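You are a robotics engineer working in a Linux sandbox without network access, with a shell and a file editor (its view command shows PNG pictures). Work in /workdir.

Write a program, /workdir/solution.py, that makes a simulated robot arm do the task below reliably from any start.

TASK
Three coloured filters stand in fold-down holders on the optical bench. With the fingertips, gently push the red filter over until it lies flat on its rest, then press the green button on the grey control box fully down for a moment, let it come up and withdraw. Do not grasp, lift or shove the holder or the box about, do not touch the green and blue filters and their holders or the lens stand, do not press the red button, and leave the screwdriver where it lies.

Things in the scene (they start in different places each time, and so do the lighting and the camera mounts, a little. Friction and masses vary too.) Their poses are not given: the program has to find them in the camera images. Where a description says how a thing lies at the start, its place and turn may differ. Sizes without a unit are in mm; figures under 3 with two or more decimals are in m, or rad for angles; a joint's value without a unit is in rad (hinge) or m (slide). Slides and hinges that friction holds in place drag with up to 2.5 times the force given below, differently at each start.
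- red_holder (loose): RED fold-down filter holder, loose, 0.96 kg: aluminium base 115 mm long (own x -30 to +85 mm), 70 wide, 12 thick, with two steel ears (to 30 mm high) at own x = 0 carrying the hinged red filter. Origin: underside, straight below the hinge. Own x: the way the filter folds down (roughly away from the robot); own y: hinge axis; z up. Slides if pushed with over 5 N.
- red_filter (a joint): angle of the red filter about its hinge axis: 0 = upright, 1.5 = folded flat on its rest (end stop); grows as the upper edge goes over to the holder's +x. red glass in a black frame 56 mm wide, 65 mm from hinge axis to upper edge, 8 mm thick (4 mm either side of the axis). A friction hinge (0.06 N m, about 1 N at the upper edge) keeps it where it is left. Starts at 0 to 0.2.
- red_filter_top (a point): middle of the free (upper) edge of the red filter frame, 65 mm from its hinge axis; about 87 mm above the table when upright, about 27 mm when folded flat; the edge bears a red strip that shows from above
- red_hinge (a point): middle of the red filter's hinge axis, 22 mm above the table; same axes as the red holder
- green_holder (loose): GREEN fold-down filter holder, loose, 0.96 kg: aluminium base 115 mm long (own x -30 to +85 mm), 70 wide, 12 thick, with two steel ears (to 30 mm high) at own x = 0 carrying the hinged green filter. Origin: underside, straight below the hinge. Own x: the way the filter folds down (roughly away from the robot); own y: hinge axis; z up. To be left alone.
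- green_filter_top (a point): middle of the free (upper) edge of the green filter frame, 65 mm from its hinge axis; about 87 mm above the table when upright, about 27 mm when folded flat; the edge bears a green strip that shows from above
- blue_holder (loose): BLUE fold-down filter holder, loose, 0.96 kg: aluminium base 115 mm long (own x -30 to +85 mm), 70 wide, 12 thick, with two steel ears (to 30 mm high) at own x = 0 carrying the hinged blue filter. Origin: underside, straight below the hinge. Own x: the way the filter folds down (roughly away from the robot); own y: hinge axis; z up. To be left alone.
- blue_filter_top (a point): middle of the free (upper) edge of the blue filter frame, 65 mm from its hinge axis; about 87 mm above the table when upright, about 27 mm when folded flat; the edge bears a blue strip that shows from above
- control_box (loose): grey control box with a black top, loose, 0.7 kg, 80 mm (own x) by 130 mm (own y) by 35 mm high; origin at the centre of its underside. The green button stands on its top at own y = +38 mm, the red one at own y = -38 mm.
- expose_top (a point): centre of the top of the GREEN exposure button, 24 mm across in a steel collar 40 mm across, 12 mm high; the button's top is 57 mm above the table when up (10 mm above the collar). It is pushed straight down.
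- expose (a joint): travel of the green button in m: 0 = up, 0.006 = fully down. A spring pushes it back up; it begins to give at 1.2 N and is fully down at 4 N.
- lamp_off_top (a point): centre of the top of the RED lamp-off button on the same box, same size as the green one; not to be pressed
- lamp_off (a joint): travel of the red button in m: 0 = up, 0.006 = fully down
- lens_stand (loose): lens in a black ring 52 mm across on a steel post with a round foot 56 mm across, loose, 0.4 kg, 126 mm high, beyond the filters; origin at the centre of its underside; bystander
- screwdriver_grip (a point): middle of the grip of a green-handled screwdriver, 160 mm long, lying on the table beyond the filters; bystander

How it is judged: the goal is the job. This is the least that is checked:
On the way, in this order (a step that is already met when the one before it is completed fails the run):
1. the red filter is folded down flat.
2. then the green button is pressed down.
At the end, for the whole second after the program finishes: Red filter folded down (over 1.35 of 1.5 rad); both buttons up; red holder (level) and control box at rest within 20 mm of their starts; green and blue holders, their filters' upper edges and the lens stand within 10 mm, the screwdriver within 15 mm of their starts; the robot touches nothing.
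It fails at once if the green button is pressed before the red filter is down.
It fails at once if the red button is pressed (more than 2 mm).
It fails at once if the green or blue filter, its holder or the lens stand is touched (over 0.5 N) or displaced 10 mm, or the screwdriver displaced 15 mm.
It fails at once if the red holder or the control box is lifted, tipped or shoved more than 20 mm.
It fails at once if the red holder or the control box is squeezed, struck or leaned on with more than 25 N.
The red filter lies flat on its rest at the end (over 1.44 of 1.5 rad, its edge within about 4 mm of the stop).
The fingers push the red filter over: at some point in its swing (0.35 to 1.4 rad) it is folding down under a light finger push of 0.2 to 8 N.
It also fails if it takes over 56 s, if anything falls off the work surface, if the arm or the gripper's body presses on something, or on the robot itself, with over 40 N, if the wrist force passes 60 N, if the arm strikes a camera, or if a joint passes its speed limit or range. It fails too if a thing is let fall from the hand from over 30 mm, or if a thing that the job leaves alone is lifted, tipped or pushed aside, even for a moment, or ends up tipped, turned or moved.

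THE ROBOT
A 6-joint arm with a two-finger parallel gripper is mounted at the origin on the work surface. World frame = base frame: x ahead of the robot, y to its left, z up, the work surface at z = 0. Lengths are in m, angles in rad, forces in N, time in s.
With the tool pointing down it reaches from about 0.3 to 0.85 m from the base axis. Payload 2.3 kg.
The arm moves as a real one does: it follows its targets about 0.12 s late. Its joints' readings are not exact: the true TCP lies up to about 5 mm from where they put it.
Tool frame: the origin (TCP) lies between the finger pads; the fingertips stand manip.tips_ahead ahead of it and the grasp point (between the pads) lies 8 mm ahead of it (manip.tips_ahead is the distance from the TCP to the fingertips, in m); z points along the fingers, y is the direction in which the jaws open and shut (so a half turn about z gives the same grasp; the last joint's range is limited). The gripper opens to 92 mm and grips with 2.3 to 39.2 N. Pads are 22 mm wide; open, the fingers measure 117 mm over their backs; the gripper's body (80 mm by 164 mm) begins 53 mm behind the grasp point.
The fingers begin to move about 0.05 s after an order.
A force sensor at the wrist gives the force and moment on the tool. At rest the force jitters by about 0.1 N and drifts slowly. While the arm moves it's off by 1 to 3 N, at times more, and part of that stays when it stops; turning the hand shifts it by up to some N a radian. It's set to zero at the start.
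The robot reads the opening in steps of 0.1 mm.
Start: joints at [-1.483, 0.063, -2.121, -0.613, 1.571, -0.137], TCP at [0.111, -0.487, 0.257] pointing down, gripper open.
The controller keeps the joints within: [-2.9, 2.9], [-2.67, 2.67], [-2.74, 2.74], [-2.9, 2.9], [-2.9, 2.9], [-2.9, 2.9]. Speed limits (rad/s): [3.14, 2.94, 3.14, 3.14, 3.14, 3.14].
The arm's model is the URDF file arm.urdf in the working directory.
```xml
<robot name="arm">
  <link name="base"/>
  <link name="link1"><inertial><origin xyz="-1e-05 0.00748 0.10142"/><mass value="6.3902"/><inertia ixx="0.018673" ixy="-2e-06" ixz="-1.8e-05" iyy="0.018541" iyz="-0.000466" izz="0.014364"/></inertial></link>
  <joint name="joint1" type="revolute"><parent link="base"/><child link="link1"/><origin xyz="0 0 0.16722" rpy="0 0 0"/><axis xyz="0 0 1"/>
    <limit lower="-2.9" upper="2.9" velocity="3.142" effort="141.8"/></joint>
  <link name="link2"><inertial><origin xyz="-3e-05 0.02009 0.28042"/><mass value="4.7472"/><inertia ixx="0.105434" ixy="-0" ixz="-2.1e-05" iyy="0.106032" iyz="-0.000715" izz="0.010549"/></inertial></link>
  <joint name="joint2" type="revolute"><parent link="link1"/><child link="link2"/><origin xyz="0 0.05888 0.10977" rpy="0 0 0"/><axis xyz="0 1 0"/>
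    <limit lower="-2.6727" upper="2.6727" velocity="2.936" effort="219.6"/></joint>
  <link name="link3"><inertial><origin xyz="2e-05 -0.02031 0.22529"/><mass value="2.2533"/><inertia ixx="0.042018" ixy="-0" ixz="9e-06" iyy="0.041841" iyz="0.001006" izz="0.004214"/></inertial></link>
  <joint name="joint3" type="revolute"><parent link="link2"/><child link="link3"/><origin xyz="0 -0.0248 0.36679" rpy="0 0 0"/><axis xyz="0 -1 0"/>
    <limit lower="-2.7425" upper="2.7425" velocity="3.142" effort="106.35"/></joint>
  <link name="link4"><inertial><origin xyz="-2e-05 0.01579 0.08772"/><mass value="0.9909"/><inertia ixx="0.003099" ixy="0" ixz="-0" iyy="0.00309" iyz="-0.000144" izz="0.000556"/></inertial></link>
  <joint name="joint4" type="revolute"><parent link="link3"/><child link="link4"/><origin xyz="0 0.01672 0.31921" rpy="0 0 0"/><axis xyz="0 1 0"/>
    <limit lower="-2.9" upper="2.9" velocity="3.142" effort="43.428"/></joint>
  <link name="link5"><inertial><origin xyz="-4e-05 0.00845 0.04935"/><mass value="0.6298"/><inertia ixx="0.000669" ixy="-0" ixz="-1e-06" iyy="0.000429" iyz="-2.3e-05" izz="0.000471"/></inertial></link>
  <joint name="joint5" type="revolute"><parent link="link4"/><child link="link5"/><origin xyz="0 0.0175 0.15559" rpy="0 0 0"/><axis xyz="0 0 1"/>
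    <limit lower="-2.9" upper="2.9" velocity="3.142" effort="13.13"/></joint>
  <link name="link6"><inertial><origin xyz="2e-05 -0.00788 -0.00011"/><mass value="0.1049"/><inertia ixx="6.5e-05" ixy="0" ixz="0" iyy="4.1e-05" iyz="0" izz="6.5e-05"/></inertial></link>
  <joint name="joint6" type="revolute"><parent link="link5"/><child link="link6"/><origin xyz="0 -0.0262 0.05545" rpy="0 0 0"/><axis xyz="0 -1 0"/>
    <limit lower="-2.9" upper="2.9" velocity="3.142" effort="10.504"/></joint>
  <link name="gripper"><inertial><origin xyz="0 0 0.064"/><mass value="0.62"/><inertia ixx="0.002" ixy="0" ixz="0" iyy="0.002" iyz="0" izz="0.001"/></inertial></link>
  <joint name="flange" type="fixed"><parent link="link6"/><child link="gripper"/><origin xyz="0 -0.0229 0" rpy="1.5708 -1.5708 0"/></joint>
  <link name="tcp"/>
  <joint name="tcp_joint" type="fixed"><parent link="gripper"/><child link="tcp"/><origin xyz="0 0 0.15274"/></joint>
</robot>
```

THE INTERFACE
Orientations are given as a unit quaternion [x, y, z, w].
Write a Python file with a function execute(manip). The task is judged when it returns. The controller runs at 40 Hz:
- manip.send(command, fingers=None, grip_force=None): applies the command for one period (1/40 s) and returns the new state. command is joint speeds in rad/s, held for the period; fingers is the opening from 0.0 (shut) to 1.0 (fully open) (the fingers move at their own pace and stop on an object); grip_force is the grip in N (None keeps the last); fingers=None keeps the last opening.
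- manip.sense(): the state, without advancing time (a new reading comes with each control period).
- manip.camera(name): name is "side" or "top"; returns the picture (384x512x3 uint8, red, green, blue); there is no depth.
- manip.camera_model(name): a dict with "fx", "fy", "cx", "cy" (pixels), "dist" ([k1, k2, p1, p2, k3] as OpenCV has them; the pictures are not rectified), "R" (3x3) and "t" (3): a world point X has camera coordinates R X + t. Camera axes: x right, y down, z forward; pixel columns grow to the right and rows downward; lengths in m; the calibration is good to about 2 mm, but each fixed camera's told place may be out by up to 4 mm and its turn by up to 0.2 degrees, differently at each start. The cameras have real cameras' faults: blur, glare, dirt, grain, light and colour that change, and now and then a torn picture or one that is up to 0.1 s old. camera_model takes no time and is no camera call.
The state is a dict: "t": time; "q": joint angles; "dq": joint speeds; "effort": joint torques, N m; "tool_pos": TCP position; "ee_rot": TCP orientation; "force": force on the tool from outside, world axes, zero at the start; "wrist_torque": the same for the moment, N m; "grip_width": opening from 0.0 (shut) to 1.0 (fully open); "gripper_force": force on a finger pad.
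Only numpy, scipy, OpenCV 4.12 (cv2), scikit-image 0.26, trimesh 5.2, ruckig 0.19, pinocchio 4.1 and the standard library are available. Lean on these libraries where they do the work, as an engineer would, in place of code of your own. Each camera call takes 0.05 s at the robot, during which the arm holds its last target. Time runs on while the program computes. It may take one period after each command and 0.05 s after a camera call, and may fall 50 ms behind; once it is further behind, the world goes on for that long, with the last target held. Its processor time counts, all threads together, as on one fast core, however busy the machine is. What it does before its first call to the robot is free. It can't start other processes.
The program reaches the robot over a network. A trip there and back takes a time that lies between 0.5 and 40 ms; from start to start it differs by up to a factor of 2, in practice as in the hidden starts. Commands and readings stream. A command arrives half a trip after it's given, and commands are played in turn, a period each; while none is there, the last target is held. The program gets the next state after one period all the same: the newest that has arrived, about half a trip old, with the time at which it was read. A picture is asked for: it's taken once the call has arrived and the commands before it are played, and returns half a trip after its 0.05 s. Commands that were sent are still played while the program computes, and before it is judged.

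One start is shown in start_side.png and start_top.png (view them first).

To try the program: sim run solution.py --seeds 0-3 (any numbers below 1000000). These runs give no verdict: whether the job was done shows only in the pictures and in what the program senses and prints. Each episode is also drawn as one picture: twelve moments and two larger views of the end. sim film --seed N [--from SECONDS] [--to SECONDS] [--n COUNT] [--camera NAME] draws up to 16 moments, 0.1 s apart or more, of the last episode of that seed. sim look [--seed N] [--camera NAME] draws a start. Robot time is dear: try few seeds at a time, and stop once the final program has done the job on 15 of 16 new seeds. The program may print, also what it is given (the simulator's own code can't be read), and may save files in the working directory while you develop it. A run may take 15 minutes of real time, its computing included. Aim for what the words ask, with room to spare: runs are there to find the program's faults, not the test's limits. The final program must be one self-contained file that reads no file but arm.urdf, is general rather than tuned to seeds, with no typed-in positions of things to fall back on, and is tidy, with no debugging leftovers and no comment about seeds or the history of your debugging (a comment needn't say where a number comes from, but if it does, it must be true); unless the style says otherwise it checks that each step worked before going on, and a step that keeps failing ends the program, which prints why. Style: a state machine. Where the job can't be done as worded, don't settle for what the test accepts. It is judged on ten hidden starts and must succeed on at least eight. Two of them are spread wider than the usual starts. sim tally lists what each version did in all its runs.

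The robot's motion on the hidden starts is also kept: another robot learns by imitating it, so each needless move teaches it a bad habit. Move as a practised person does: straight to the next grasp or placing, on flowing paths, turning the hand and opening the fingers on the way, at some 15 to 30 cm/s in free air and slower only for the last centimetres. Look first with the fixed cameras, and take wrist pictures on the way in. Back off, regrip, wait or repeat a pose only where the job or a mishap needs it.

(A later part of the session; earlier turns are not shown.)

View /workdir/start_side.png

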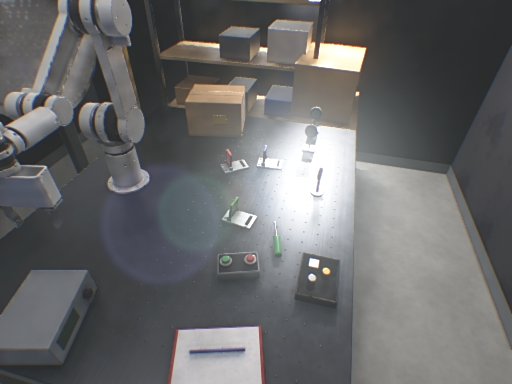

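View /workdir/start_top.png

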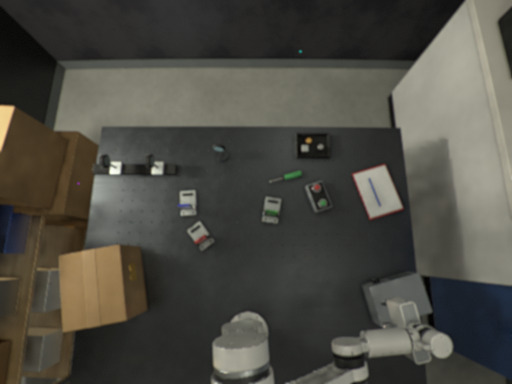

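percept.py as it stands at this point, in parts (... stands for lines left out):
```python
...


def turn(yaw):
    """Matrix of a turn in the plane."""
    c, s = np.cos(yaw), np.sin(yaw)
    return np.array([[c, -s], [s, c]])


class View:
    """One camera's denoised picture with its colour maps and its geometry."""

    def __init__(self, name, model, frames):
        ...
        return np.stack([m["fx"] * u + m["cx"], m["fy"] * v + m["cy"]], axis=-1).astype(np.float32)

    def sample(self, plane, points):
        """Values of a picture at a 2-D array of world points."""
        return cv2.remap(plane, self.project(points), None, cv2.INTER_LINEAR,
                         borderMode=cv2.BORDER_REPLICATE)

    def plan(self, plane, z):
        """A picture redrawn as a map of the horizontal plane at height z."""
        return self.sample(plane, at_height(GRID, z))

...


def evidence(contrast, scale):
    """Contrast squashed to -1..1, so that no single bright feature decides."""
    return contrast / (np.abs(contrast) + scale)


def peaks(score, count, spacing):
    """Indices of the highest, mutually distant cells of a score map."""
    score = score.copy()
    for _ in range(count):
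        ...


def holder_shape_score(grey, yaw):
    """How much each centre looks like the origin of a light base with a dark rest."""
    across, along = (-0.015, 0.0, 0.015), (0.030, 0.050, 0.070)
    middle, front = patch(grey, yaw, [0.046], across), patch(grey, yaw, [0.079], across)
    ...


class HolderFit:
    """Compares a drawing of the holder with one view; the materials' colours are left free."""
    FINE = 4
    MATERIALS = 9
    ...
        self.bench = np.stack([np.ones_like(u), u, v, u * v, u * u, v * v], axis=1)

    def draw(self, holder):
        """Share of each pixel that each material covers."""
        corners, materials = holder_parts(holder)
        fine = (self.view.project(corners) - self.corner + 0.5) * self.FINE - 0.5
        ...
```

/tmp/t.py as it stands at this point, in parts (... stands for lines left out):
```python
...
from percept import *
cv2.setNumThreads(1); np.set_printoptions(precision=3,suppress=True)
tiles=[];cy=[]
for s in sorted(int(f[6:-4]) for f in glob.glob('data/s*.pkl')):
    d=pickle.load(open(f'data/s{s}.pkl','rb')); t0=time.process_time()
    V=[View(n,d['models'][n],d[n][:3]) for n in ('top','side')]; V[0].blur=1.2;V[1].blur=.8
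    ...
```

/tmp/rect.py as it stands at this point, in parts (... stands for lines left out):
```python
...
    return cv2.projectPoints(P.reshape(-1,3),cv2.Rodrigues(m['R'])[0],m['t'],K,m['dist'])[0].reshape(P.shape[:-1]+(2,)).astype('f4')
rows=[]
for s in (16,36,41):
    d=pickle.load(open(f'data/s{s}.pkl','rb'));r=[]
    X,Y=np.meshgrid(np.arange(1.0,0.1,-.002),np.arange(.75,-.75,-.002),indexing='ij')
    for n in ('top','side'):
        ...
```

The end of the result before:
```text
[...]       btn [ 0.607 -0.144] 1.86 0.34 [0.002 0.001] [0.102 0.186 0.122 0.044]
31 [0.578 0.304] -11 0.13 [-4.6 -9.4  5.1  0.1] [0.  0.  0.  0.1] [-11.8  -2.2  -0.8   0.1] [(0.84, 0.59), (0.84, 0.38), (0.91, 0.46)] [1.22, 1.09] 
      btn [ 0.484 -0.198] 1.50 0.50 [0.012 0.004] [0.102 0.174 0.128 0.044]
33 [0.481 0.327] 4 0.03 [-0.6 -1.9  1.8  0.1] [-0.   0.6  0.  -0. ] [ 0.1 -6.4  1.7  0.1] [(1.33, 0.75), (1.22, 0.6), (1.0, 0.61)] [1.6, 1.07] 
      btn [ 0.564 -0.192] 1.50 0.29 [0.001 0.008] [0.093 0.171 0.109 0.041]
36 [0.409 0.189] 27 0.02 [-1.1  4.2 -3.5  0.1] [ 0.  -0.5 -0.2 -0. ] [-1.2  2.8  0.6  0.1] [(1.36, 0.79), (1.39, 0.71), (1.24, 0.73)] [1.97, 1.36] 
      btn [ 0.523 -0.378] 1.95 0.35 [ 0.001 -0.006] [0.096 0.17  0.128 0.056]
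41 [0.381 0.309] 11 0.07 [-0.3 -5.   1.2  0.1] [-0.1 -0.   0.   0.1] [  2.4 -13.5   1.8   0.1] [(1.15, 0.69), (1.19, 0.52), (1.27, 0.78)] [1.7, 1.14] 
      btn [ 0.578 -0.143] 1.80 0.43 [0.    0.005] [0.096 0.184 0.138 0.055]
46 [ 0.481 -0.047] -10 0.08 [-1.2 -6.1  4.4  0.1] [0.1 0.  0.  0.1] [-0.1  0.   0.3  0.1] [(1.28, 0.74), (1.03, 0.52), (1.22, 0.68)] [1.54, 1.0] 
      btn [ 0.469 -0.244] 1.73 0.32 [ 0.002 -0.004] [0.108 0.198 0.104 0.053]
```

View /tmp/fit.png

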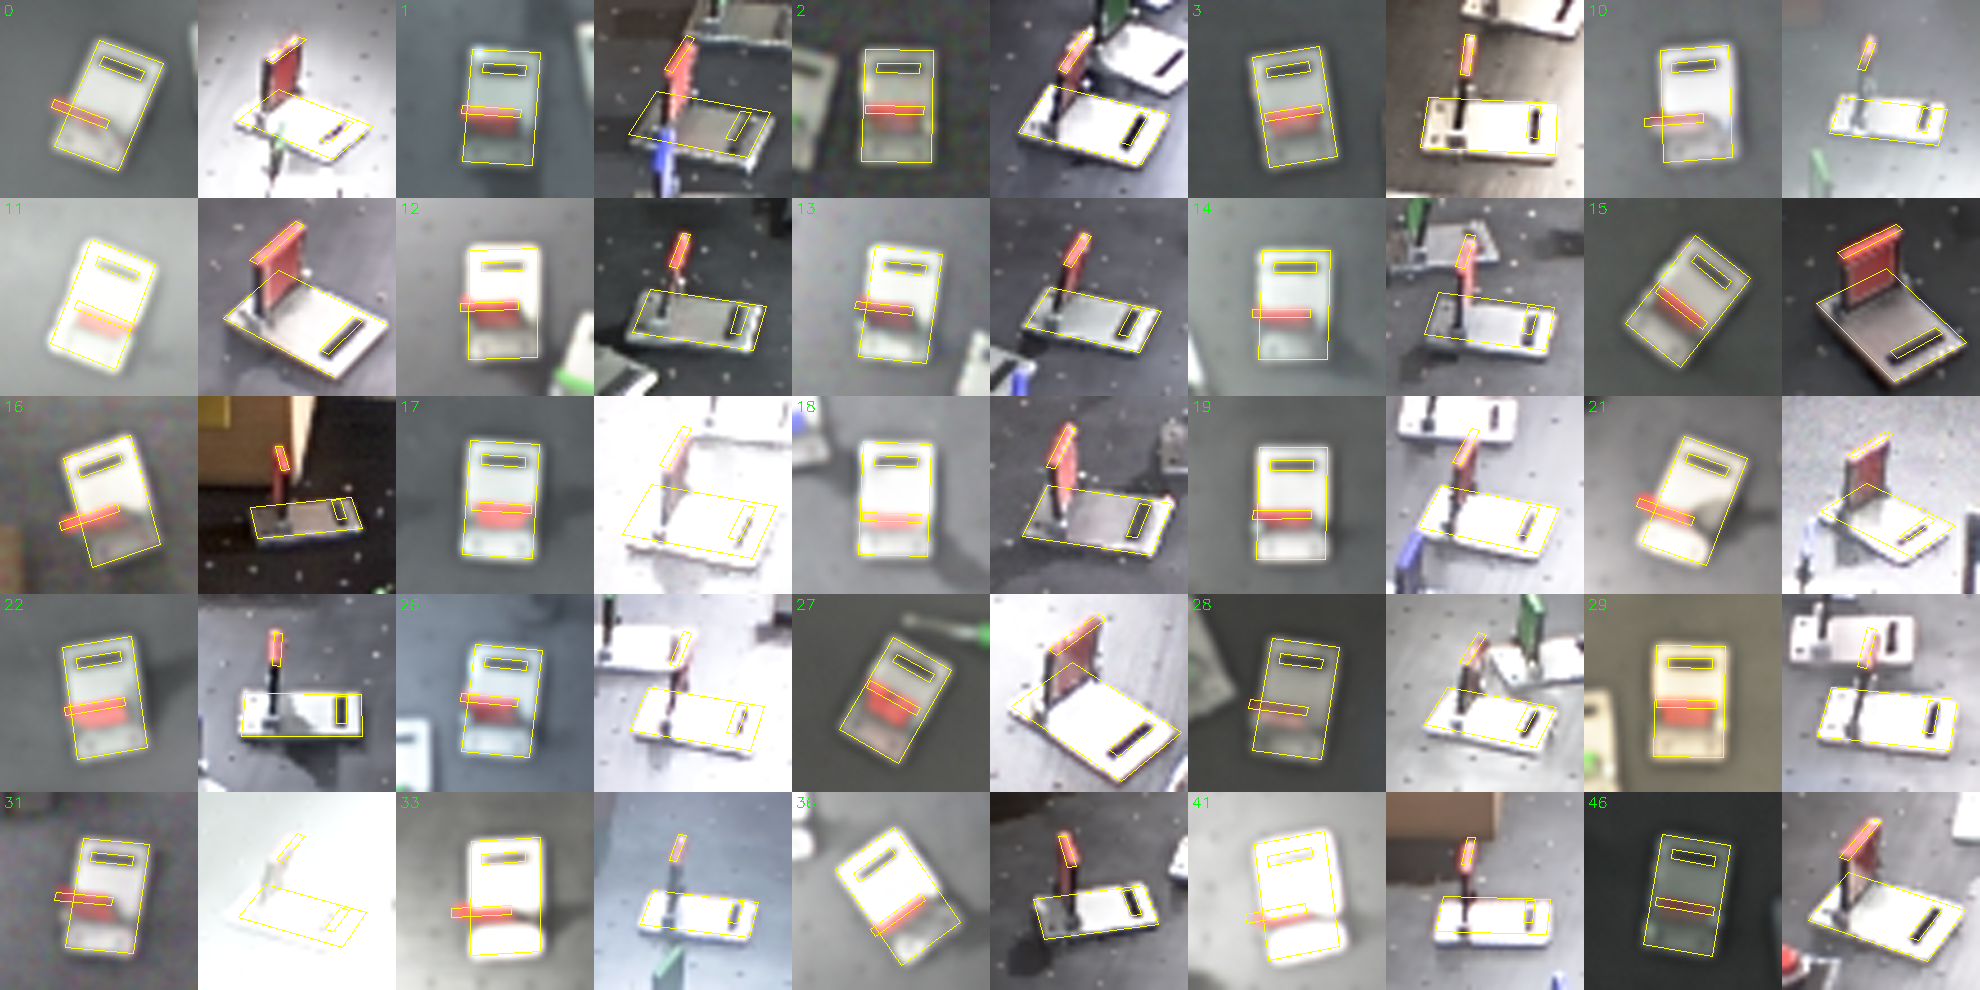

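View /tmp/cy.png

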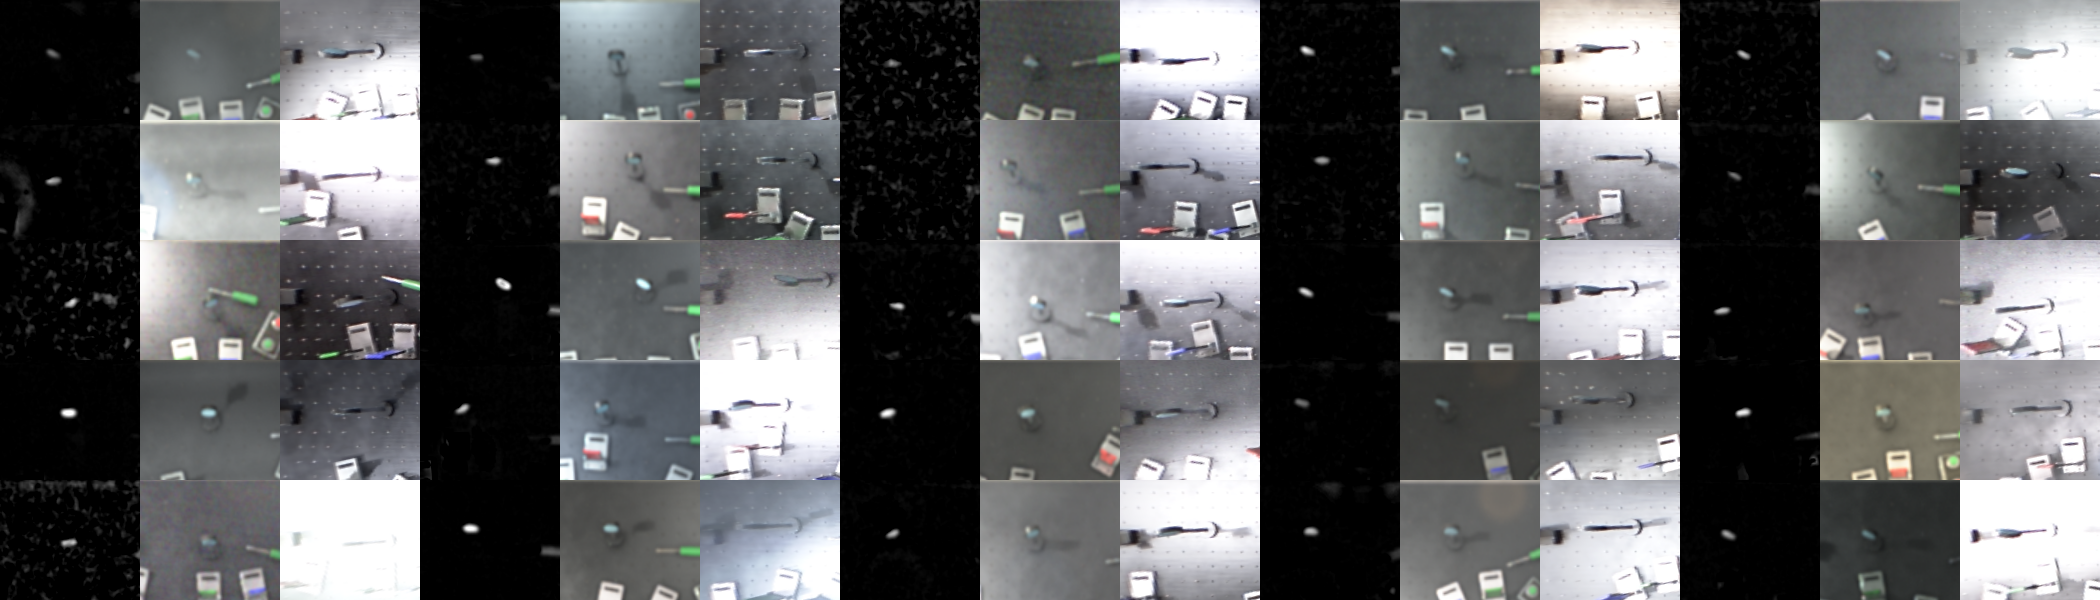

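```bash
cd /workdir; cat > solution.py <<'E'
"""Fold the red filter flat with the shut fingertips, then press the green button.

A state machine: LOOK -> FOLD -> CHECK_FOLD -> PRESS -> WITHDRAW. The two fixed cameras give the
poses; the wrist force tells when the filter and the button are on their stops.
Lengths are in m, angles in rad, forces in N.
"""
import itertools
from collections import Counter, deque
from dataclasses import dataclass, replace
from enum import Enum, auto

import cv2
import numpy as np
import pinocchio as pin
from scipy import ndimage
from scipy.interpolate import BSpline
from scipy.optimize import least_squares
from scipy.spatial.transform import Rotation

# ------------------------------------------------------------------ the things

HINGE_Z = 0.022
BASE_TOP = 0.012
FILTER_LENGTH = 0.065
FILTER_HALF_WIDTH = 0.028
FILTER_HALF_THICKNESS = 0.004
FILTER_TOP = HINGE_Z + FILTER_LENGTH
FLAT_ANGLE = 1.5
BUTTON_TOP = 0.057
BUTTON_TRAVEL = 0.006
BUTTON_SPACING = 0.076
LENS_TOP = 0.126
LENS_RADIUS = 0.026


def turn(yaw):
    """Matrix of a turn in the plane."""
    c, s = np.cos(yaw), np.sin(yaw)
    return np.array([[c, -s], [s, c]])


def at_height(xy, z):
    return np.concatenate([xy, np.broadcast_to(z, np.shape(xy)[:-1])[..., None]], axis=-1)


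@dataclass
class Holder:
    """Pose of a holder and the angle of its filter."""
    xy: np.ndarray
    yaw: float
    angle: float = 0.1

    def to_world(self, points):
        points = np.asarray(points, float)
        return at_height(points[..., :2] @ turn(self.yaw).T + self.xy, points[..., 2])


# ------------------------------------------------------------------ seeing

CAMERAS = {"top": (1.0, 1.2), "side": (0.6, 0.8)}  # name: (weight of its evidence, blur in pixels)
COLOURS = ("red", "green", "blue")
CELL = 0.003
GRID = np.stack(np.meshgrid(np.arange(0.15, 0.95, CELL), np.arange(-0.65, 0.65, CELL), indexing="ij"), axis=-1)
BORDER = 36  # cells kept around CENTRES, so that a whole holder fits on the grid
CENTRES = GRID[BORDER:-BORDER, BORDER:-BORDER]
BOX_FACES = np.array([[0, 1, 3, 2], [4, 6, 7, 5], [0, 4, 5, 1], [2, 3, 7, 6], [1, 5, 7, 3], [0, 2, 6, 4]])


class View:
    """One camera's denoised picture with its colour maps and its geometry."""

    def __init__(self, name, model, frames):
        self.trust, self.blur = CAMERAS[name]
        self.model = model
        frames = np.array(frames)
        self.image = np.sort(frames, axis=0)[len(frames) // 2].astype(np.float32)
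        smooth = cv2.GaussianBlur(self.image, (0, 0), 0.7)
        channels = cv2.split(smooth)
        self.grey = sum(channels) / 3
        bench = self.sample(smooth, at_height(CENTRES[::8, ::8], 0.0)).reshape(-1, 3) + 1
        cast = np.median(bench / bench.mean(axis=1, keepdims=True), axis=0).tolist()
        # Clipped highlights are white whatever the colour of the light.
        clipped = np.clip((np.maximum.reduce(channels) - 225) / 30, 0, 1)
        r, g, b = (c / (k + (1 - k) * clipped) for c, k in zip(channels, cast))
        self.tan = (r - b) / (r + b + 20)
        rg, bg = self.local(r - g), self.local(b - g)
        self.colour = {"red": np.minimum(rg, rg - bg) - np.maximum(-bg, 0) / 2,
                       "green": np.minimum(-rg, -bg),
                       "blue": np.minimum(bg, bg - rg),
                       "cyan": np.minimum(-rg, bg - rg) - np.maximum(-bg, 0)}

    @staticmethod
    def local(difference):
        """A colour difference without its wide-area part, such as the tint of a flare."""
        level = cv2.medianBlur(np.clip(difference + 128.5, 0, 255).astype(np.uint8), 31)
        return difference - level.astype(np.float32) + 128

    def project(self, points):
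        m = self.model
        cam = (points @ m["R"].T + m["t"]).astype(np.float32)
        x, y = cam[..., 0] / cam[..., 2], cam[..., 1] / cam[..., 2]
        k1, k2, p1, p2, k3 = (float(k) for k in m["dist"])
        r2 = np.minimum(x * x + y * y, 1.5)
        radial = 1 + r2 * (k1 + r2 * (k2 + r2 * k3))
        u = x * radial + 2 * p1 * x * y + p2 * (r2 + 2 * x * x)
        v = y * radial + 2 * p2 * x * y + p1 * (r2 + 2 * y * y)
        return np.stack([m["fx"] * u + m["cx"], m["fy"] * v + m["cy"]], axis=-1).astype(np.float32)

    def sample(self, picture, points):
        """Values of a picture at a 2-D array of world points."""
        return cv2.remap(picture, self.project(points), None, cv2.INTER_LINEAR, borderMode=cv2.BORDER_REPLICATE)

    def plan(self, picture, z):
        """A picture redrawn as a map of the horizontal plane at height z."""
        return self.sample(picture, at_height(GRID, z))


def shifted(plan, yaw=0.0, x=0.0, y=0.0):
    """For each of CENTRES, the map's value at (x, y) in a frame turned by yaw about that centre."""
    i, j = BORDER + np.rint(turn(yaw) @ (x, y) / CELL).astype(int)
    return plan[i:i + CENTRES.shape[0], j:j + CENTRES.shape[1]]


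def evidence(contrast, scale=15):
    """Contrast squashed to -1..1, so that no single bright feature decides."""
    return contrast / (np.abs(contrast) + scale)


def peaks(score, count, spacing):
    """Indices of the highest, mutually distant cells of a score map."""
    score = score.copy()
    for _ in range(count):
        i, j = np.unravel_index(np.argmax(score), score.shape)
        yield i, j
        cv2.circle(score, (int(j), int(i)), int(spacing / CELL), float(score.min()), -1)


def spot_contrast(plan):
    """How far each cell stands out from a ring around it: high on small spots, low on bars."""
    ring = cv2.circle(np.zeros((19, 19), np.uint8), (9, 9), 9, 1)
    plan = cv2.blur(plan, (5, 5))
    return plan - np.maximum(cv2.dilate(plan, ring), 0)


def holder_shape_score(grey, yaw):
    """How much each centre looks like the origin of a light base with a dark rest."""
    def across(x):
        return sum(shifted(grey, yaw, x, y) for y in (-0.015, 0.0, 0.015)) / 3

    def along(y):
        return sum(shifted(grey, yaw, x, y) for x in (0.030, 0.050, 0.070)) / 3

    rest, front = across(0.064), across(0.079)
    steps = [across(0.046) - rest, front - rest, front - across(0.096), across(-0.022) - across(-0.042),
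             along(0.028) - along(0.046), along(-0.028) - along(-0.046)]
    return sum(evidence(step) for step in steps) / len(steps)


def find_holders(views):
    """Rough poses of the three holders by colour, or None if no red one is seen."""
    yaws = np.radians(np.arange(-72, 73, 6))
    greys = [v.plan(v.grey, BASE_TOP) for v in views]
    shapes = np.array([sum(v.trust * holder_shape_score(g, yaw) for v, g in zip(views, greys)) for yaw in yaws])
    shape = shapes.max(axis=0)
    tint = {}
    for colour in COLOURS:
        strips = [cv2.blur(v.plan(v.colour[colour], FILTER_TOP - 0.005), (3, 7)) for v in views]
        tint[colour] = np.mean([evidence(shifted(cv2.dilate(s, np.ones((3, 3))), x=0.006)) for s in strips], axis=0)
    places = peaks(shape + np.max(list(tint.values()), axis=0), 6, 0.06)
    chosen = max(itertools.permutations(places, 3),
                 key=lambda trio: sum(shape[p] + tint[c][p] for c, p in zip(COLOURS, trio)))
    if shape[chosen[0]] < 0.5 or tint["red"][chosen[0]] < 0.2:
        return None
    return {c: Holder(CENTRES[i, j], yaws[shapes[:, i, j].argmax()]) for c, (i, j) in zip(COLOURS, chosen)}


def holder_parts(holder):
    """Corners of the holder's boxes in the order of painting, and a material for each face (0: none)."""
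    tilt = Rotation.from_euler("y", holder.angle).as_matrix()
    w, t = FILTER_HALF_WIDTH, FILTER_HALF_THICKNESS

    def box(*extent):
        return np.array(list(itertools.product(*extent)))

    def hinged(*extent):
        return box(*extent) @ tilt.T + (0, 0, HINGE_Z)

    base = box((-0.030, 0.085), (-0.035, 0.035), (0, BASE_TOP))
    heel = box((-0.030, 0.0), (-0.035, 0.035), (BASE_TOP, BASE_TOP))
    rest = box((0.059, 0.069), (-0.022, 0.022), (BASE_TOP, 0.020))
    ears = [box((-0.007, 0.007), ys, (BASE_TOP, 0.030)) for ys in ((0.029, 0.035), (-0.035, -0.029))]
    frame = hinged((-t, t), (-w, w), (-t, FILTER_LENGTH))
    glass = hinged((-t, t), (0.006 - w, w - 0.006), (0.010, FILTER_LENGTH - 0.006))
    strip = hinged((-t, t), (-w, w), (FILTER_LENGTH - 0.004, FILTER_LENGTH + 0.001))
    materials = [(1, 1, 2, 2, 3, 3), (4,) * 6, (5,) * 6, (6,) * 6, (6,) * 6, (7,) * 6, (8, 8, 0, 0, 0, 0), (9,) * 6]
    return holder.to_world([base, heel, rest, *ears, frame, glass, strip]), materials


class HolderFit:
    """Compares a drawing of the holder with one view; the materials' colours are left free."""
    FINE = 4  # drawing cells per pixel
    MATERIALS = 9

    def __init__(self, view, holder):
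        self.view = view
        outline = view.project(holder_parts(holder)[0].reshape(-1, 3))
        self.corner = np.floor(outline.min(axis=0)).astype(int) - 5
        self.size = np.ceil(outline.max(axis=0)).astype(int) + 6 - self.corner
        crop = cv2.getRectSubPix(view.image, self.size.tolist(), (self.corner + (self.size - 1) / 2).tolist())
        self.mask = ndimage.binary_dilation(self.draw(holder).sum(axis=2) > 0.3, iterations=3)
        self.pixels = cv2.GaussianBlur(crop, (0, 0), 0.6)[self.mask]
        u, v = (np.argwhere(self.mask) / self.size[::-1] - 0.5).T
        self.bench = np.stack([np.ones_like(u), u, v, u * v, u * u, v * v], axis=1)

    def draw(self, holder):
        """Share of each pixel that each material covers."""
        corners, materials = holder_parts(holder)
        fine = (self.view.project(corners) - self.corner + 0.5) * self.FINE - 0.5
        labels = np.zeros(self.size[::-1] * self.FINE, np.uint8)
        for part, face_materials in zip(fine.astype(np.float32), materials):
            for face, material in zip(part[BOX_FACES], face_materials):
                if material and cv2.contourArea(face, oriented=True) < 0:
                    cv2.fillConvexPoly(labels, np.rint(face * 16).astype(np.int32), material, shift=4)
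        cover = np.eye(self.MATERIALS + 1, dtype=np.float32)[:, 1:].take(labels, axis=0)
        cover = cv2.resize(cover, self.size.tolist(), interpolation=cv2.INTER_AREA)
        return cv2.GaussianBlur(cover, (0, 0), self.view.blur)

    def residual(self, holder):
        basis = np.hstack([self.bench, self.draw(holder)[self.mask]])
        colours = np.linalg.solve(basis.T @ basis + 0.02 * np.eye(basis.shape[1]), basis.T @ self.pixels)
        return (basis @ colours - self.pixels).ravel()


def refine_holder(views, holder):
    """The nearby pose and filter angle whose drawing best explains the views."""
    start = np.array([*holder.xy, holder.yaw, holder.angle])
    unit = np.array([0.001, 0.001, 0.025, 0.03])
    fits = [HolderFit(v, holder) for v in views]
    weights = [f.view.trust / (f.residual(holder).std() + 4) for f in fits]

    def pose(step):
        x, y, yaw, angle = start + step * unit
        return Holder(np.array([x, y]), yaw, angle)

    def residual(step):
        prior = step * (0.1, 0.1, 0.1, 1.0)
        return np.concatenate([w * f.residual(pose(step)) for w, f in zip(weights, fits)] + [prior])

    def jacobian(step):
        return np.stack([(residual(step + d) - residual(step - d)) / 2 for d in np.eye(4)], axis=1)

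    return pose(least_squares(residual, np.zeros(4), jacobian, x_scale=5.0, loss="soft_l1", max_nfev=7).x)


def find_green_button(views):
    """Place of the green spot that has a red one at the buttons' spacing, or None."""
    plans = {c: [v.plan(v.colour[c], BUTTON_TOP - 0.004) for v in views] for c in ("green", "red")}
    green, red = (sum(v.trust * evidence(spot_contrast(p)) for v, p in zip(views, plans[c])) for c in plans)
    partner = np.max([shifted(red, yaw, BUTTON_SPACING) for yaw in np.radians(np.arange(0, 360, 4))], axis=0)
    score = np.minimum(shifted(green), partner) + (shifted(green) + partner) / 4
    place = next(peaks(score, 1, 0))
    if score[place] < 0.6:
        return None
    near = np.linalg.norm(GRID - CENTRES[place], axis=-1) < 0.024
    spots, weights = [], []
    for view, plan in zip(views, plans["green"]):
        values = plan[near]
        mass = np.maximum(values - 0.4 * values.max(), 0) + 1e-6
        spots.append(mass @ GRID[near] / mass.sum())
        weights.append((view.trust * evidence(max(values.max(), 1))) ** 2)
    return np.average(spots, axis=0, weights=weights)


def find_lens(views, holders):
    """Place of the lens: a pale blue spot from above that is a narrow upright thing from the side."""
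    top, side = views
    z = LENS_TOP - LENS_RADIUS
    spot = evidence(shifted(spot_contrast(top.plan(top.colour["cyan"], z))), 8)
    grey = cv2.blur(side.plan(side.grey, z), (7, 3))
    flanks = np.minimum(shifted(grey, x=0.03), shifted(grey, x=-0.03))
    dark = cv2.dilate(np.maximum(flanks - shifted(grey), 0), np.ones((7, 7)))
    score = spot * (1 + evidence(dark))
    for holder in holders:
        score[np.linalg.norm(CENTRES - holder.to_world([0.02, 0, 0])[:2], axis=-1) < 0.07] = 0
    return CENTRES[next(peaks(score, 1, 0))]


def find_cartons(top):
    """Points on the outline of any large brown thing on the bench."""
    brown = cv2.morphologyEx((top.plan(top.tan, 0.0) > 0.12).astype(np.uint8), cv2.MORPH_OPEN, np.ones((15, 15)))
    return GRID[brown > cv2.erode(brown, np.ones((3, 3)))]


def find_obstacles(views, holders):
    """What the gripper's body has to keep clear of, as rows of x, y, height, radius."""
    edge = [(0.0, y, FILTER_TOP) for y in np.linspace(-FILTER_HALF_WIDTH, FILTER_HALF_WIDTH, 5)]
    rows = [(*point, 0.012) for colour in ("green", "blue") for point in holders[colour].to_world(edge)]
    rows.append((*find_lens(views, holders.values()), LENS_TOP, LENS_RADIUS + 0.005))
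    rows += [(*xy, np.inf, 0.0) for xy in find_cartons(views[0])]
    return np.array(rows)


def seen_filter_angle(views, holder):
    """The angle at which the red glass and strip are seen, or None if they are hidden."""
    angles = np.linspace(0, FLAT_ANGLE, 16)
    r, y = (a.ravel() for a in np.meshgrid(np.linspace(0.035, 0.063, 5), np.linspace(-0.018, 0.018, 5)))
    local = np.stack(np.broadcast_arrays(np.outer(np.sin(angles), r), y, HINGE_Z + np.outer(np.cos(angles), r)), -1)
    redness = sum(np.maximum(v.sample(v.colour["red"], holder.to_world(local)), 0).mean(axis=1) for v in views)
    return angles[redness.argmax()] if redness.max() > 20 else None


# ------------------------------------------------------------------ moving

PERIOD = 1 / 40
LAG = 0.12
FREE_SPEED = 0.30
PUSH_SPEED = 0.05
TOUCH_SPEED = 0.012
ACCELERATION = 0.7
TURN_SPEED = 1.2
JOINT_SPEED = 2.0
TRAVEL_HEIGHT = 0.15
TIP_HALF_SIZE = np.array([0.011, 0.0125])
BODY_HALF_SIZE = np.array([0.040, 0.082])
BODY_ABOVE_TIPS = 0.064
WANTED_CLEARANCE = 0.025


def curve(controls):
    """A smooth line from the first control point to the last, rounding off those between."""
    degree = min(3, len(controls) - 1)
    knots = np.r_[[0] * degree, np.linspace(0, 1, len(controls) - degree + 1), [1] * degree]
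    return BSpline(knots, np.array(controls), degree)(np.linspace(0, 1, 300))


def timed(points, limits, yaws, end_speed=0.0):
    """Fingertip poses (x, y, z, yaw), one a period, along a line with a speed limit at each point."""
    steps = np.linalg.norm(np.diff(points, axis=0), axis=1)
    distinct = np.r_[True, steps > 1e-7]
    poses = np.column_stack([points, yaws])[distinct]
    steps = steps[distinct[1:]]
    slope = np.gradient(poses, np.r_[0, np.cumsum(steps)], axis=0)
    bend = np.linalg.norm(np.gradient(slope[:, :3], np.r_[0, np.cumsum(steps)], axis=0), axis=1)
    speed = np.minimum.reduce([limits[distinct], np.sqrt(ACCELERATION / (bend + 1e-6)),
                               TURN_SPEED / (np.abs(slope[:, 3]) + 1e-6)])
    speed[0], speed[-1] = 0.0, end_speed
    for i, step in enumerate(steps):
        speed[i + 1] = min(speed[i + 1], np.sqrt(speed[i] ** 2 + 2 * ACCELERATION * step))
    for i, step in reversed(list(enumerate(steps))):
        speed[i] = min(speed[i], np.sqrt(speed[i + 1] ** 2 + 2 * ACCELERATION * step))
    times = np.r_[0, np.cumsum(2 * steps / (speed[:-1] + speed[1:]))]
    ticks = np.arange(-2 * PERIOD, times[-1] + (0 if end_speed else 3 * PERIOD), PERIOD)
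    poses = np.column_stack([np.interp(ticks, times, column) for column in poses.T])
    return ndimage.uniform_filter1d(poses, 3, axis=0, mode="nearest")[1:-1]


def turning(points, first, last):
    """Yaws that go smoothly from first to last over the middle of a line."""
    length = np.r_[0, np.cumsum(np.linalg.norm(np.diff(points, axis=0), axis=1))]
    share = np.clip((length / length[-1] - 0.15) / 0.7, 0, 1)
    return first + (last - first) * share ** 2 * (3 - 2 * share)


def body_clearance(points, yaw, obstacles):
    """Least distance between the gripper's body and the obstacles, with the fingertips at these points."""
    offsets = (obstacles[None, :, :2] - points[:, None, :2]) @ turn(yaw)
    beside = np.linalg.norm(np.maximum(np.abs(offsets) - BODY_HALF_SIZE, 0), axis=-1) - obstacles[:, 3]
    above = points[:, None, 2] + BODY_ABOVE_TIPS - obstacles[:, 2]
    return np.where((beside > 0) & (above > 0), np.hypot(beside, above), np.maximum(beside, above)).min()


def clear_yaw(points, preferred, obstacles):
    """The hand's yaw nearest to the preferred one that leaves the body room along these points."""
    offsets = np.radians(np.arange(-90, 91, 5))
    room = np.array([body_clearance(points, preferred + offset, obstacles) for offset in offsets])
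    return preferred + offsets[np.argmax(np.minimum(room, WANTED_CLEARANCE) - 0.003 * np.abs(offsets))]


class Arm:
    """Streams fingertip poses, with the tool pointing down and the fingers shut."""

    def __init__(self, manip):
        self.manip = manip
        self.model = pin.buildModelFromUrdf("arm.urdf")
        self.data = self.model.createData()
        self.frame = self.model.getFrameId("tcp")
        self.state = manip.sense()
        self.q = np.array(self.state["q"])
        heading = Rotation.from_quat(self.state["ee_rot"]).apply([1, 0, 0])
        self.target = np.r_[self.tips, np.arctan2(heading[1], heading[0])]
        self.forces = deque([self.state["force"]] * 8, maxlen=8)

    @property
    def tips(self):
        return self.state["tool_pos"] - (0, 0, self.manip.tips_ahead)

    def force(self, periods=2):
        return np.mean(list(self.forces)[-periods:], axis=0)

    def solve(self, pose):
        rotation = pin.rpy.rpyToMatrix(np.pi, 0.0, float(pose[3]))
        position = pose[:3] + (0, 0, self.manip.tips_ahead)
        q = self.q.copy()
        for _ in range(3):
            jacobian = pin.computeFrameJacobian(self.model, self.data, q, self.frame, pin.LOCAL_WORLD_ALIGNED)
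            now = pin.updateFramePlacement(self.model, self.data, self.frame)
            error = np.r_[position - now.translation, pin.log3(rotation @ now.rotation.T)]
            q += np.linalg.solve(jacobian.T @ jacobian + 1e-5 * np.eye(6), jacobian.T @ error)
        return np.clip(q, self.model.lowerPositionLimit + 0.03, self.model.upperPositionLimit - 0.03)

    def step(self, pose):
        speeds = (self.solve(pose) - self.q) / PERIOD
        speeds /= max(1.0, np.abs(speeds).max() / JOINT_SPEED)
        self.q += speeds * PERIOD
        self.target = np.array(pose)
        self.state = self.manip.send(speeds, fingers=0.0, grip_force=15.0)
        self.forces.append(self.state["force"])

    def hold(self, seconds):
        for _ in range(round(seconds / PERIOD)):
            self.step(self.target)

    def follow(self, poses, force_limit=np.inf):
        """Play the poses; stop and return False if the force changes by more than the limit."""
        free = self.force(8)
        for pose in poses:
            self.step(pose)
            if np.linalg.norm(self.force() - free) > force_limit:
                return False
        return True

    def move(self, controls, yaw, force_limit=np.inf, end_speed=0.0):
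        """Travel on a smooth line from the present target by the control points."""
        points = curve([self.target[:3], *controls])
        limits = np.full(len(points), FREE_SPEED)
        return self.follow(timed(points, limits, turning(points, self.target[3], yaw), end_speed), force_limit)

    def press(self, direction, lowest, rise):
        """Creep along direction until the upward force has risen by rise and stays so at rest.

        Returns the (fingertip height, force rise) readings, or None if the tips got down to lowest.
        """
        level = self.force(6)[2]
        advance = np.r_[direction, 0] * TOUCH_SPEED * PERIOD
        readings = []
        while self.target[2] > lowest:
            self.step(self.target + advance)
            readings.append((self.tips[2], self.force()[2] - level))
            if readings[-1][1] > rise:
                self.hold(0.25)
                readings.append((self.tips[2], self.force(4)[2] - level))
                if readings[-1][1] > rise:
                    return np.array(readings)
        return None


# ------------------------------------------------------------------ the job

ATTEMPTS = 3
HEIGHT_DOUBT = 0.007  # how far the fingertips may be from the height that the joints give
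PUSH_RADII = (0.053, 0.048)  # from the hinge; drifting inwards, friction presses the holder onto the bench
CREEP_ANGLE = 1.33  # from here on the filter's stop is felt for
BUMP_FORCE = 12.0
FILTER_STOP_RISE = 3.5
BUTTON_STOP_RISE = 6.5


class State(Enum):
    LOOK = auto()
    FOLD = auto()
    CHECK_FOLD = auto()
    PRESS = auto()
    WITHDRAW = auto()
    DONE = auto()


class StepFailed(Exception):
    """A step did not work; the machine goes on from the state `resume`."""

    def __init__(self, reason, resume):
        super().__init__(reason)
        self.resume = resume


def push_points(holder, angles, lead):
    """Fingertip centres that put the tips' leading edge on the filter's back at these angles."""
    r = np.interp(angles, (0, FLAT_ANGLE), PUSH_RADII)
    x = r * np.sin(angles) - FILTER_HALF_THICKNESS * np.cos(angles) - lead
    z = HINGE_Z + r * np.cos(angles) + FILTER_HALF_THICKNESS * np.sin(angles)
    return holder.to_world(np.column_stack([x, np.zeros_like(x), z]))


def around_base(start, end, shares):
    """Points between start and end on a sweep about the robot's base axis."""
    polar = np.array([(np.hypot(*p[:2]), np.arctan2(p[1], p[0]), p[2]) for p in (start, end)])
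    between = (polar[0] + share * (polar[1] - polar[0]) for share in shares)
    return [np.array([r * np.cos(bearing), r * np.sin(bearing), z]) for r, bearing, z in between]


class Job:
    def __init__(self, manip):
        self.manip = manip
        self.arm = Arm(manip)
        self.holder = self.button = self.obstacles = None

    def run(self):
        steps = {State.LOOK: self.look, State.FOLD: self.fold, State.CHECK_FOLD: self.check_fold,
                 State.PRESS: self.press, State.WITHDRAW: self.withdraw}
        failures = Counter()
        state = State.LOOK
        while state is not State.DONE:
            try:
                state = steps[state]()
            except StepFailed as failure:
                failures[failure.resume] += 1
                print(f"{state.name} failed: {failure}")
                if failures[failure.resume] >= ATTEMPTS:
                    self.withdraw()
                    print(f"Giving up after {ATTEMPTS} attempts at {failure.resume.name}.")
                    return
                state = failure.resume
        print("Done: the red filter is flat and the green button has been pressed.")

    def views(self, count):
        frames = {name: [] for name in CAMERAS}
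        for _, name in itertools.product(range(count), CAMERAS):
            frames[name].append(self.manip.camera(name))
        return [View(name, self.manip.camera_model(name), frames[name]) for name in CAMERAS]

    def lift_off(self):
        """Control points that first take the fingertips straight up, if they are low."""
        x, y, z = self.arm.target[:3]
        if z >= TRAVEL_HEIGHT:
            return []
        return [np.array([x, y, height]) for height in ((z + TRAVEL_HEIGHT) / 2, TRAVEL_HEIGHT)]

    def look(self):
        """Find the red holder, the green button and what stands near them."""
        views = self.views(3)
        holders = find_holders(views)
        self.button = find_green_button(views)
        if holders is None or self.button is None:
            raise StepFailed(f"cannot see the {'red filter' if holders is None else 'buttons'}", State.LOOK)
        self.holder = refine_holder(views, holders["red"])
        self.obstacles = find_obstacles(views, holders)
        return State.FOLD

    def fold(self):
        """Swoop in behind the filter, push it round its hinge and feel for its stop."""
        arm, holder = self.arm, self.holder
        behind = holder.to_world([(-0.060, 0, TRAVEL_HEIGHT), (-0.052, 0, HINGE_Z + PUSH_RADII[0])])
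        sweep = push_points(holder, np.linspace(0, FLAT_ANGLE, 8), TIP_HALF_SIZE[0])
        yaw = clear_yaw(np.vstack([behind.mean(axis=0), sweep]), holder.yaw, self.obstacles)
        lead = TIP_HALF_SIZE @ np.abs(turn(yaw - holder.yaw)[0])
        arc = push_points(holder, np.linspace(-0.15, CREEP_ANGLE, 100), lead)
        seat = push_points(holder, np.array([FLAT_ANGLE]), lead)[0]

        way_up = [arm.target[:3], *self.lift_off()]
        way_in = curve([*way_up, *around_base(way_up[-1], behind[0] + (0, 0, 0.02), (0.3, 0.6, 0.85)),
                        behind[0], behind[1], arc[0]])
        limits = np.r_[np.full(len(way_in) - 1, FREE_SPEED), np.full(len(arc) - 7, PUSH_SPEED),
                       np.linspace(PUSH_SPEED, TOUCH_SPEED, 8)]
        yaws = np.r_[turning(way_in, arm.target[3], yaw), np.full(len(arc), yaw)]
        if not arm.follow(timed(np.vstack([way_in, arc]), limits, yaws, TOUCH_SPEED), BUMP_FORCE):
            raise StepFailed("met too much resistance", State.FOLD)

        direction = (seat - arc[-1]) / np.linalg.norm(seat - arc[-1])
        readings = arm.press(direction, seat[2] - HEIGHT_DOUBT - 0.003, FILTER_STOP_RISE)
        if readings is None:
            raise StepFailed("did not feel the filter's stop", State.FOLD)
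        if readings[-1, 0] > seat[2] + HEIGHT_DOUBT:
            raise StepFailed("the filter stopped short of its rest", State.FOLD)
        return State.CHECK_FOLD

    def check_fold(self):
        """Go over to the button and, before touching it, see that the filter is not still up."""
        arm = self.arm
        hover = at_height(self.button, BUTTON_TOP + HEIGHT_DOUBT + 0.003)
        bearing_change = np.arctan2(hover[1], hover[0]) - np.arctan2(arm.target[1], arm.target[0])
        yaw = clear_yaw(hover[None] - (0, 0, 0.016), arm.target[3] + bearing_change, self.obstacles)
        way = [*self.lift_off(), at_height(self.button, TRAVEL_HEIGHT), hover + (0, 0, 0.04), hover]
        if not arm.move(way, yaw):
            raise StepFailed("bumped into something on the way to the button", State.CHECK_FOLD)
        angle = seen_filter_angle(self.views(1), self.holder)
        print('angle', angle)
        if angle is not None and angle < 1.0:
            raise StepFailed(f"the red filter is seen at {angle:.1f} rad", State.FOLD)
        return State.PRESS

    def press(self):
        """Push the button down onto its stop and hold it there for a moment."""
        arm = self.arm
        readings = arm.press((0, 0, -1), BUTTON_TOP - BUTTON_TRAVEL - HEIGHT_DOUBT - 0.003, BUTTON_STOP_RISE)
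        if readings is None:
            raise StepFailed("did not feel the button", State.CHECK_FOLD)
        arm.hold(0.2)
        return State.WITHDRAW

    def withdraw(self):
        """Let go, straight up."""
        arm = self.arm
        if arm.target[2] < TRAVEL_HEIGHT - 0.03:
            arm.move([at_height(arm.target[:2], TRAVEL_HEIGHT - 0.02)], arm.target[3])
            arm.hold(LAG)
        return State.DONE


def execute(manip):
    Job(manip).run()
E
cat > mkdev.sh <<'E'
cat solution.py > dev.py
cat >> dev.py <<'P'

class _Log:
    def __init__(s,m): s.m=m; s.rows=[]; s.pics=[]; s.tips_ahead=m.tips_ahead; s.job=None
    def sense(s): return s.m.sense()
    def camera_model(s,n): return s.m.camera_model(n)
    def camera(s,n):
        p=s.m.camera(n); s.pics.append((n,p)); return p
    def send(s,c,**k):
        st=s.m.send(c,**k); s.rows.append(dict(st,target=s.job.arm.target.copy(),qt=s.job.arm.q.copy())); return st
def execute(manip):
    import pickle
    L=_Log(manip); j=Job(L); L.job=j
    try: j.run()
    finally:
        for _ in range(3):
            for n in CAMERAS: L.camera(n)
        name='/workdir/data/r%.6f.pkl'%manip.camera_model('top')['t'][0]
        pickle.dump(dict(rows=L.rows,pics=L.pics,models={n:manip.camera_model(n) for n in CAMERAS},holder=vars(j.holder),button=j.button,obstacles=j.obstacles),open(name,'wb'))
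        print(name)
P
sim run dev.py --seeds $1 > /tmp/out.txt; cat /tmp/out.txt
awk '/^seed/{s=$2; sub(":","",s)} /data\/r/{print "mv " $1 " /workdir/data/run" s ".pkl"}' /tmp/out.txt | sh
E
cat > /tmp/t2.py <<'E'
import sys,pickle,glob,time; sys.path.insert(0,'/workdir')
from solution import *
cv2.setNumThreads(1); np.set_printoptions(precision=3,suppress=True)
T=[]
for s in sorted(int(f[6:-4]) for f in glob.glob('data/s*.pkl')):
    d=pickle.load(open(f'data/s{s}.pkl','rb')); t0=time.process_time()
    V=[View(n,d['models'][n],d[n][:3]) for n in ('top','side')]
    H=find_holders(V);h=refine_holder(V,H['red']);b=find_green_button(V);O=find_obstacles(V,H);t1=time.process_time()
    behind = h.to_world([(-0.060, 0, TRAVEL_HEIGHT), (-0.052, 0, HINGE_Z + PUSH_RADII[0])])
    sw=np.vstack([behind.mean(0),push_points(h, np.linspace(0, FLAT_ANGLE, 8), .011)]); y=clear_yaw(sw,h.yaw,O)
    print(s,'%.2f'%(t1-t0),len(O),'yaw off %.0f clear %.3f -> %.3f'%(np.degrees(y-h.yaw),body_clearance(sw,h.yaw,O),body_clearance(sw,y,O)),seen_filter_angle(V,h))
    im=np.ascontiguousarray(V[0].plan(V[0].image,.09)[...,::-1].astype('u1'))
    px=lambda p:tuple(np.rint((np.array(p[:2])-GRID[0,0])/CELL).astype(int)[::-1].tolist())
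    for o in O: cv2.circle(im,px(o),int(o[3]/CELL),(0,255,255),1)
    cv2.circle(im,px(b),4,(255,0,255))
    cv2.polylines(im,[np.array([px(sw[-1,:2]+turn(y)@(BODY_HALF_SIZE*k)) for k in ((1,1),(1,-1),(-1,-1),(-1,1))])],True,(255,128,0))
    im=im[::-1,::-1][:,:380].copy();cv2.putText(im,str(s),(3,15),0,.5,(0,255,0));T.append(im)
while len(T)%5:T.append(T[0]*0)
cv2.imwrite('/tmp/o.png',np.vstack([np.hstack(T[i:i+5]) for i in range(0,len(T),5)]))
E
OMP_NUM_THREADS=1 OPENBLAS_NUM_THREADS=1 python3 /tmp/t2.py; python3 -c "import matplotlib"
```

View /tmp/o.png

```text
0 1.12 150 yaw off -35 clear 0.012 -> 0.028 0.1
1 0.97 149 yaw off 45 clear 0.014 -> 0.027 0.2
2 0.84 153 yaw off -25 clear 0.006 -> 0.025 0.2
3 0.77 152 yaw off 0 clear 0.054 -> 0.054 0.1
10 0.67 151 yaw off 0 clear 0.086 -> 0.086 0.1
11 0.44 200 yaw off 0 clear 0.178 -> 0.178 0.0
12 0.43 152 yaw off 0 clear 0.052 -> 0.052 0.1
13 0.52 161 yaw off 0 clear 0.054 -> 0.054 0.2
14 0.81 185 yaw off 0 clear 0.042 -> 0.042 0.0
15 0.55 151 yaw off 0 clear 0.094 -> 0.094 0.1
16 0.52 158 yaw off 55 clear 0.018 -> 0.026 0.1
17 0.56 229 yaw off 0 clear 0.037 -> 0.037 0.1
18 0.53 206 yaw off 15 clear 0.011 -> 0.028 0.0
19 0.53 147 yaw off 0 clear 0.028 -> 0.028 0.1
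21 0.73 246 yaw off 0 clear 0.031 -> 0.031 0.1
22 0.66 155 yaw off 0 clear 0.035 -> 0.035 0.0
26 0.68 147 yaw off 0 clear 0.026 -> 0.026 0.2
27 0.60 155 yaw off 0 clear 0.160 -> 0.160 0.1
28 0.59 144 yaw off 55 clear 0.006 -> 0.025 0.2
29 0.47 149 yaw off 0 clear 0.033 -> 0.033 0.2
31 0.53 152 yaw off 0 clear 0.131 -> 0.131 0.2
33 0.52 171 yaw off 0 clear 0.084 -> 0.084 0.0
36 0.58 159 yaw off 0 clear 0.057 -> 0.057 0.0
41 0.57 142 yaw off 0 clear 0.110 -> 0.110 0.0
46 0.57 151 yaw off 0 clear 0.045 -> 0.045 0.1
Traceback (most recent call last):
  File "<string>", line 1, in <module>
    import matplotlib
ModuleNotFoundError: No module named 'matplotlib'
```

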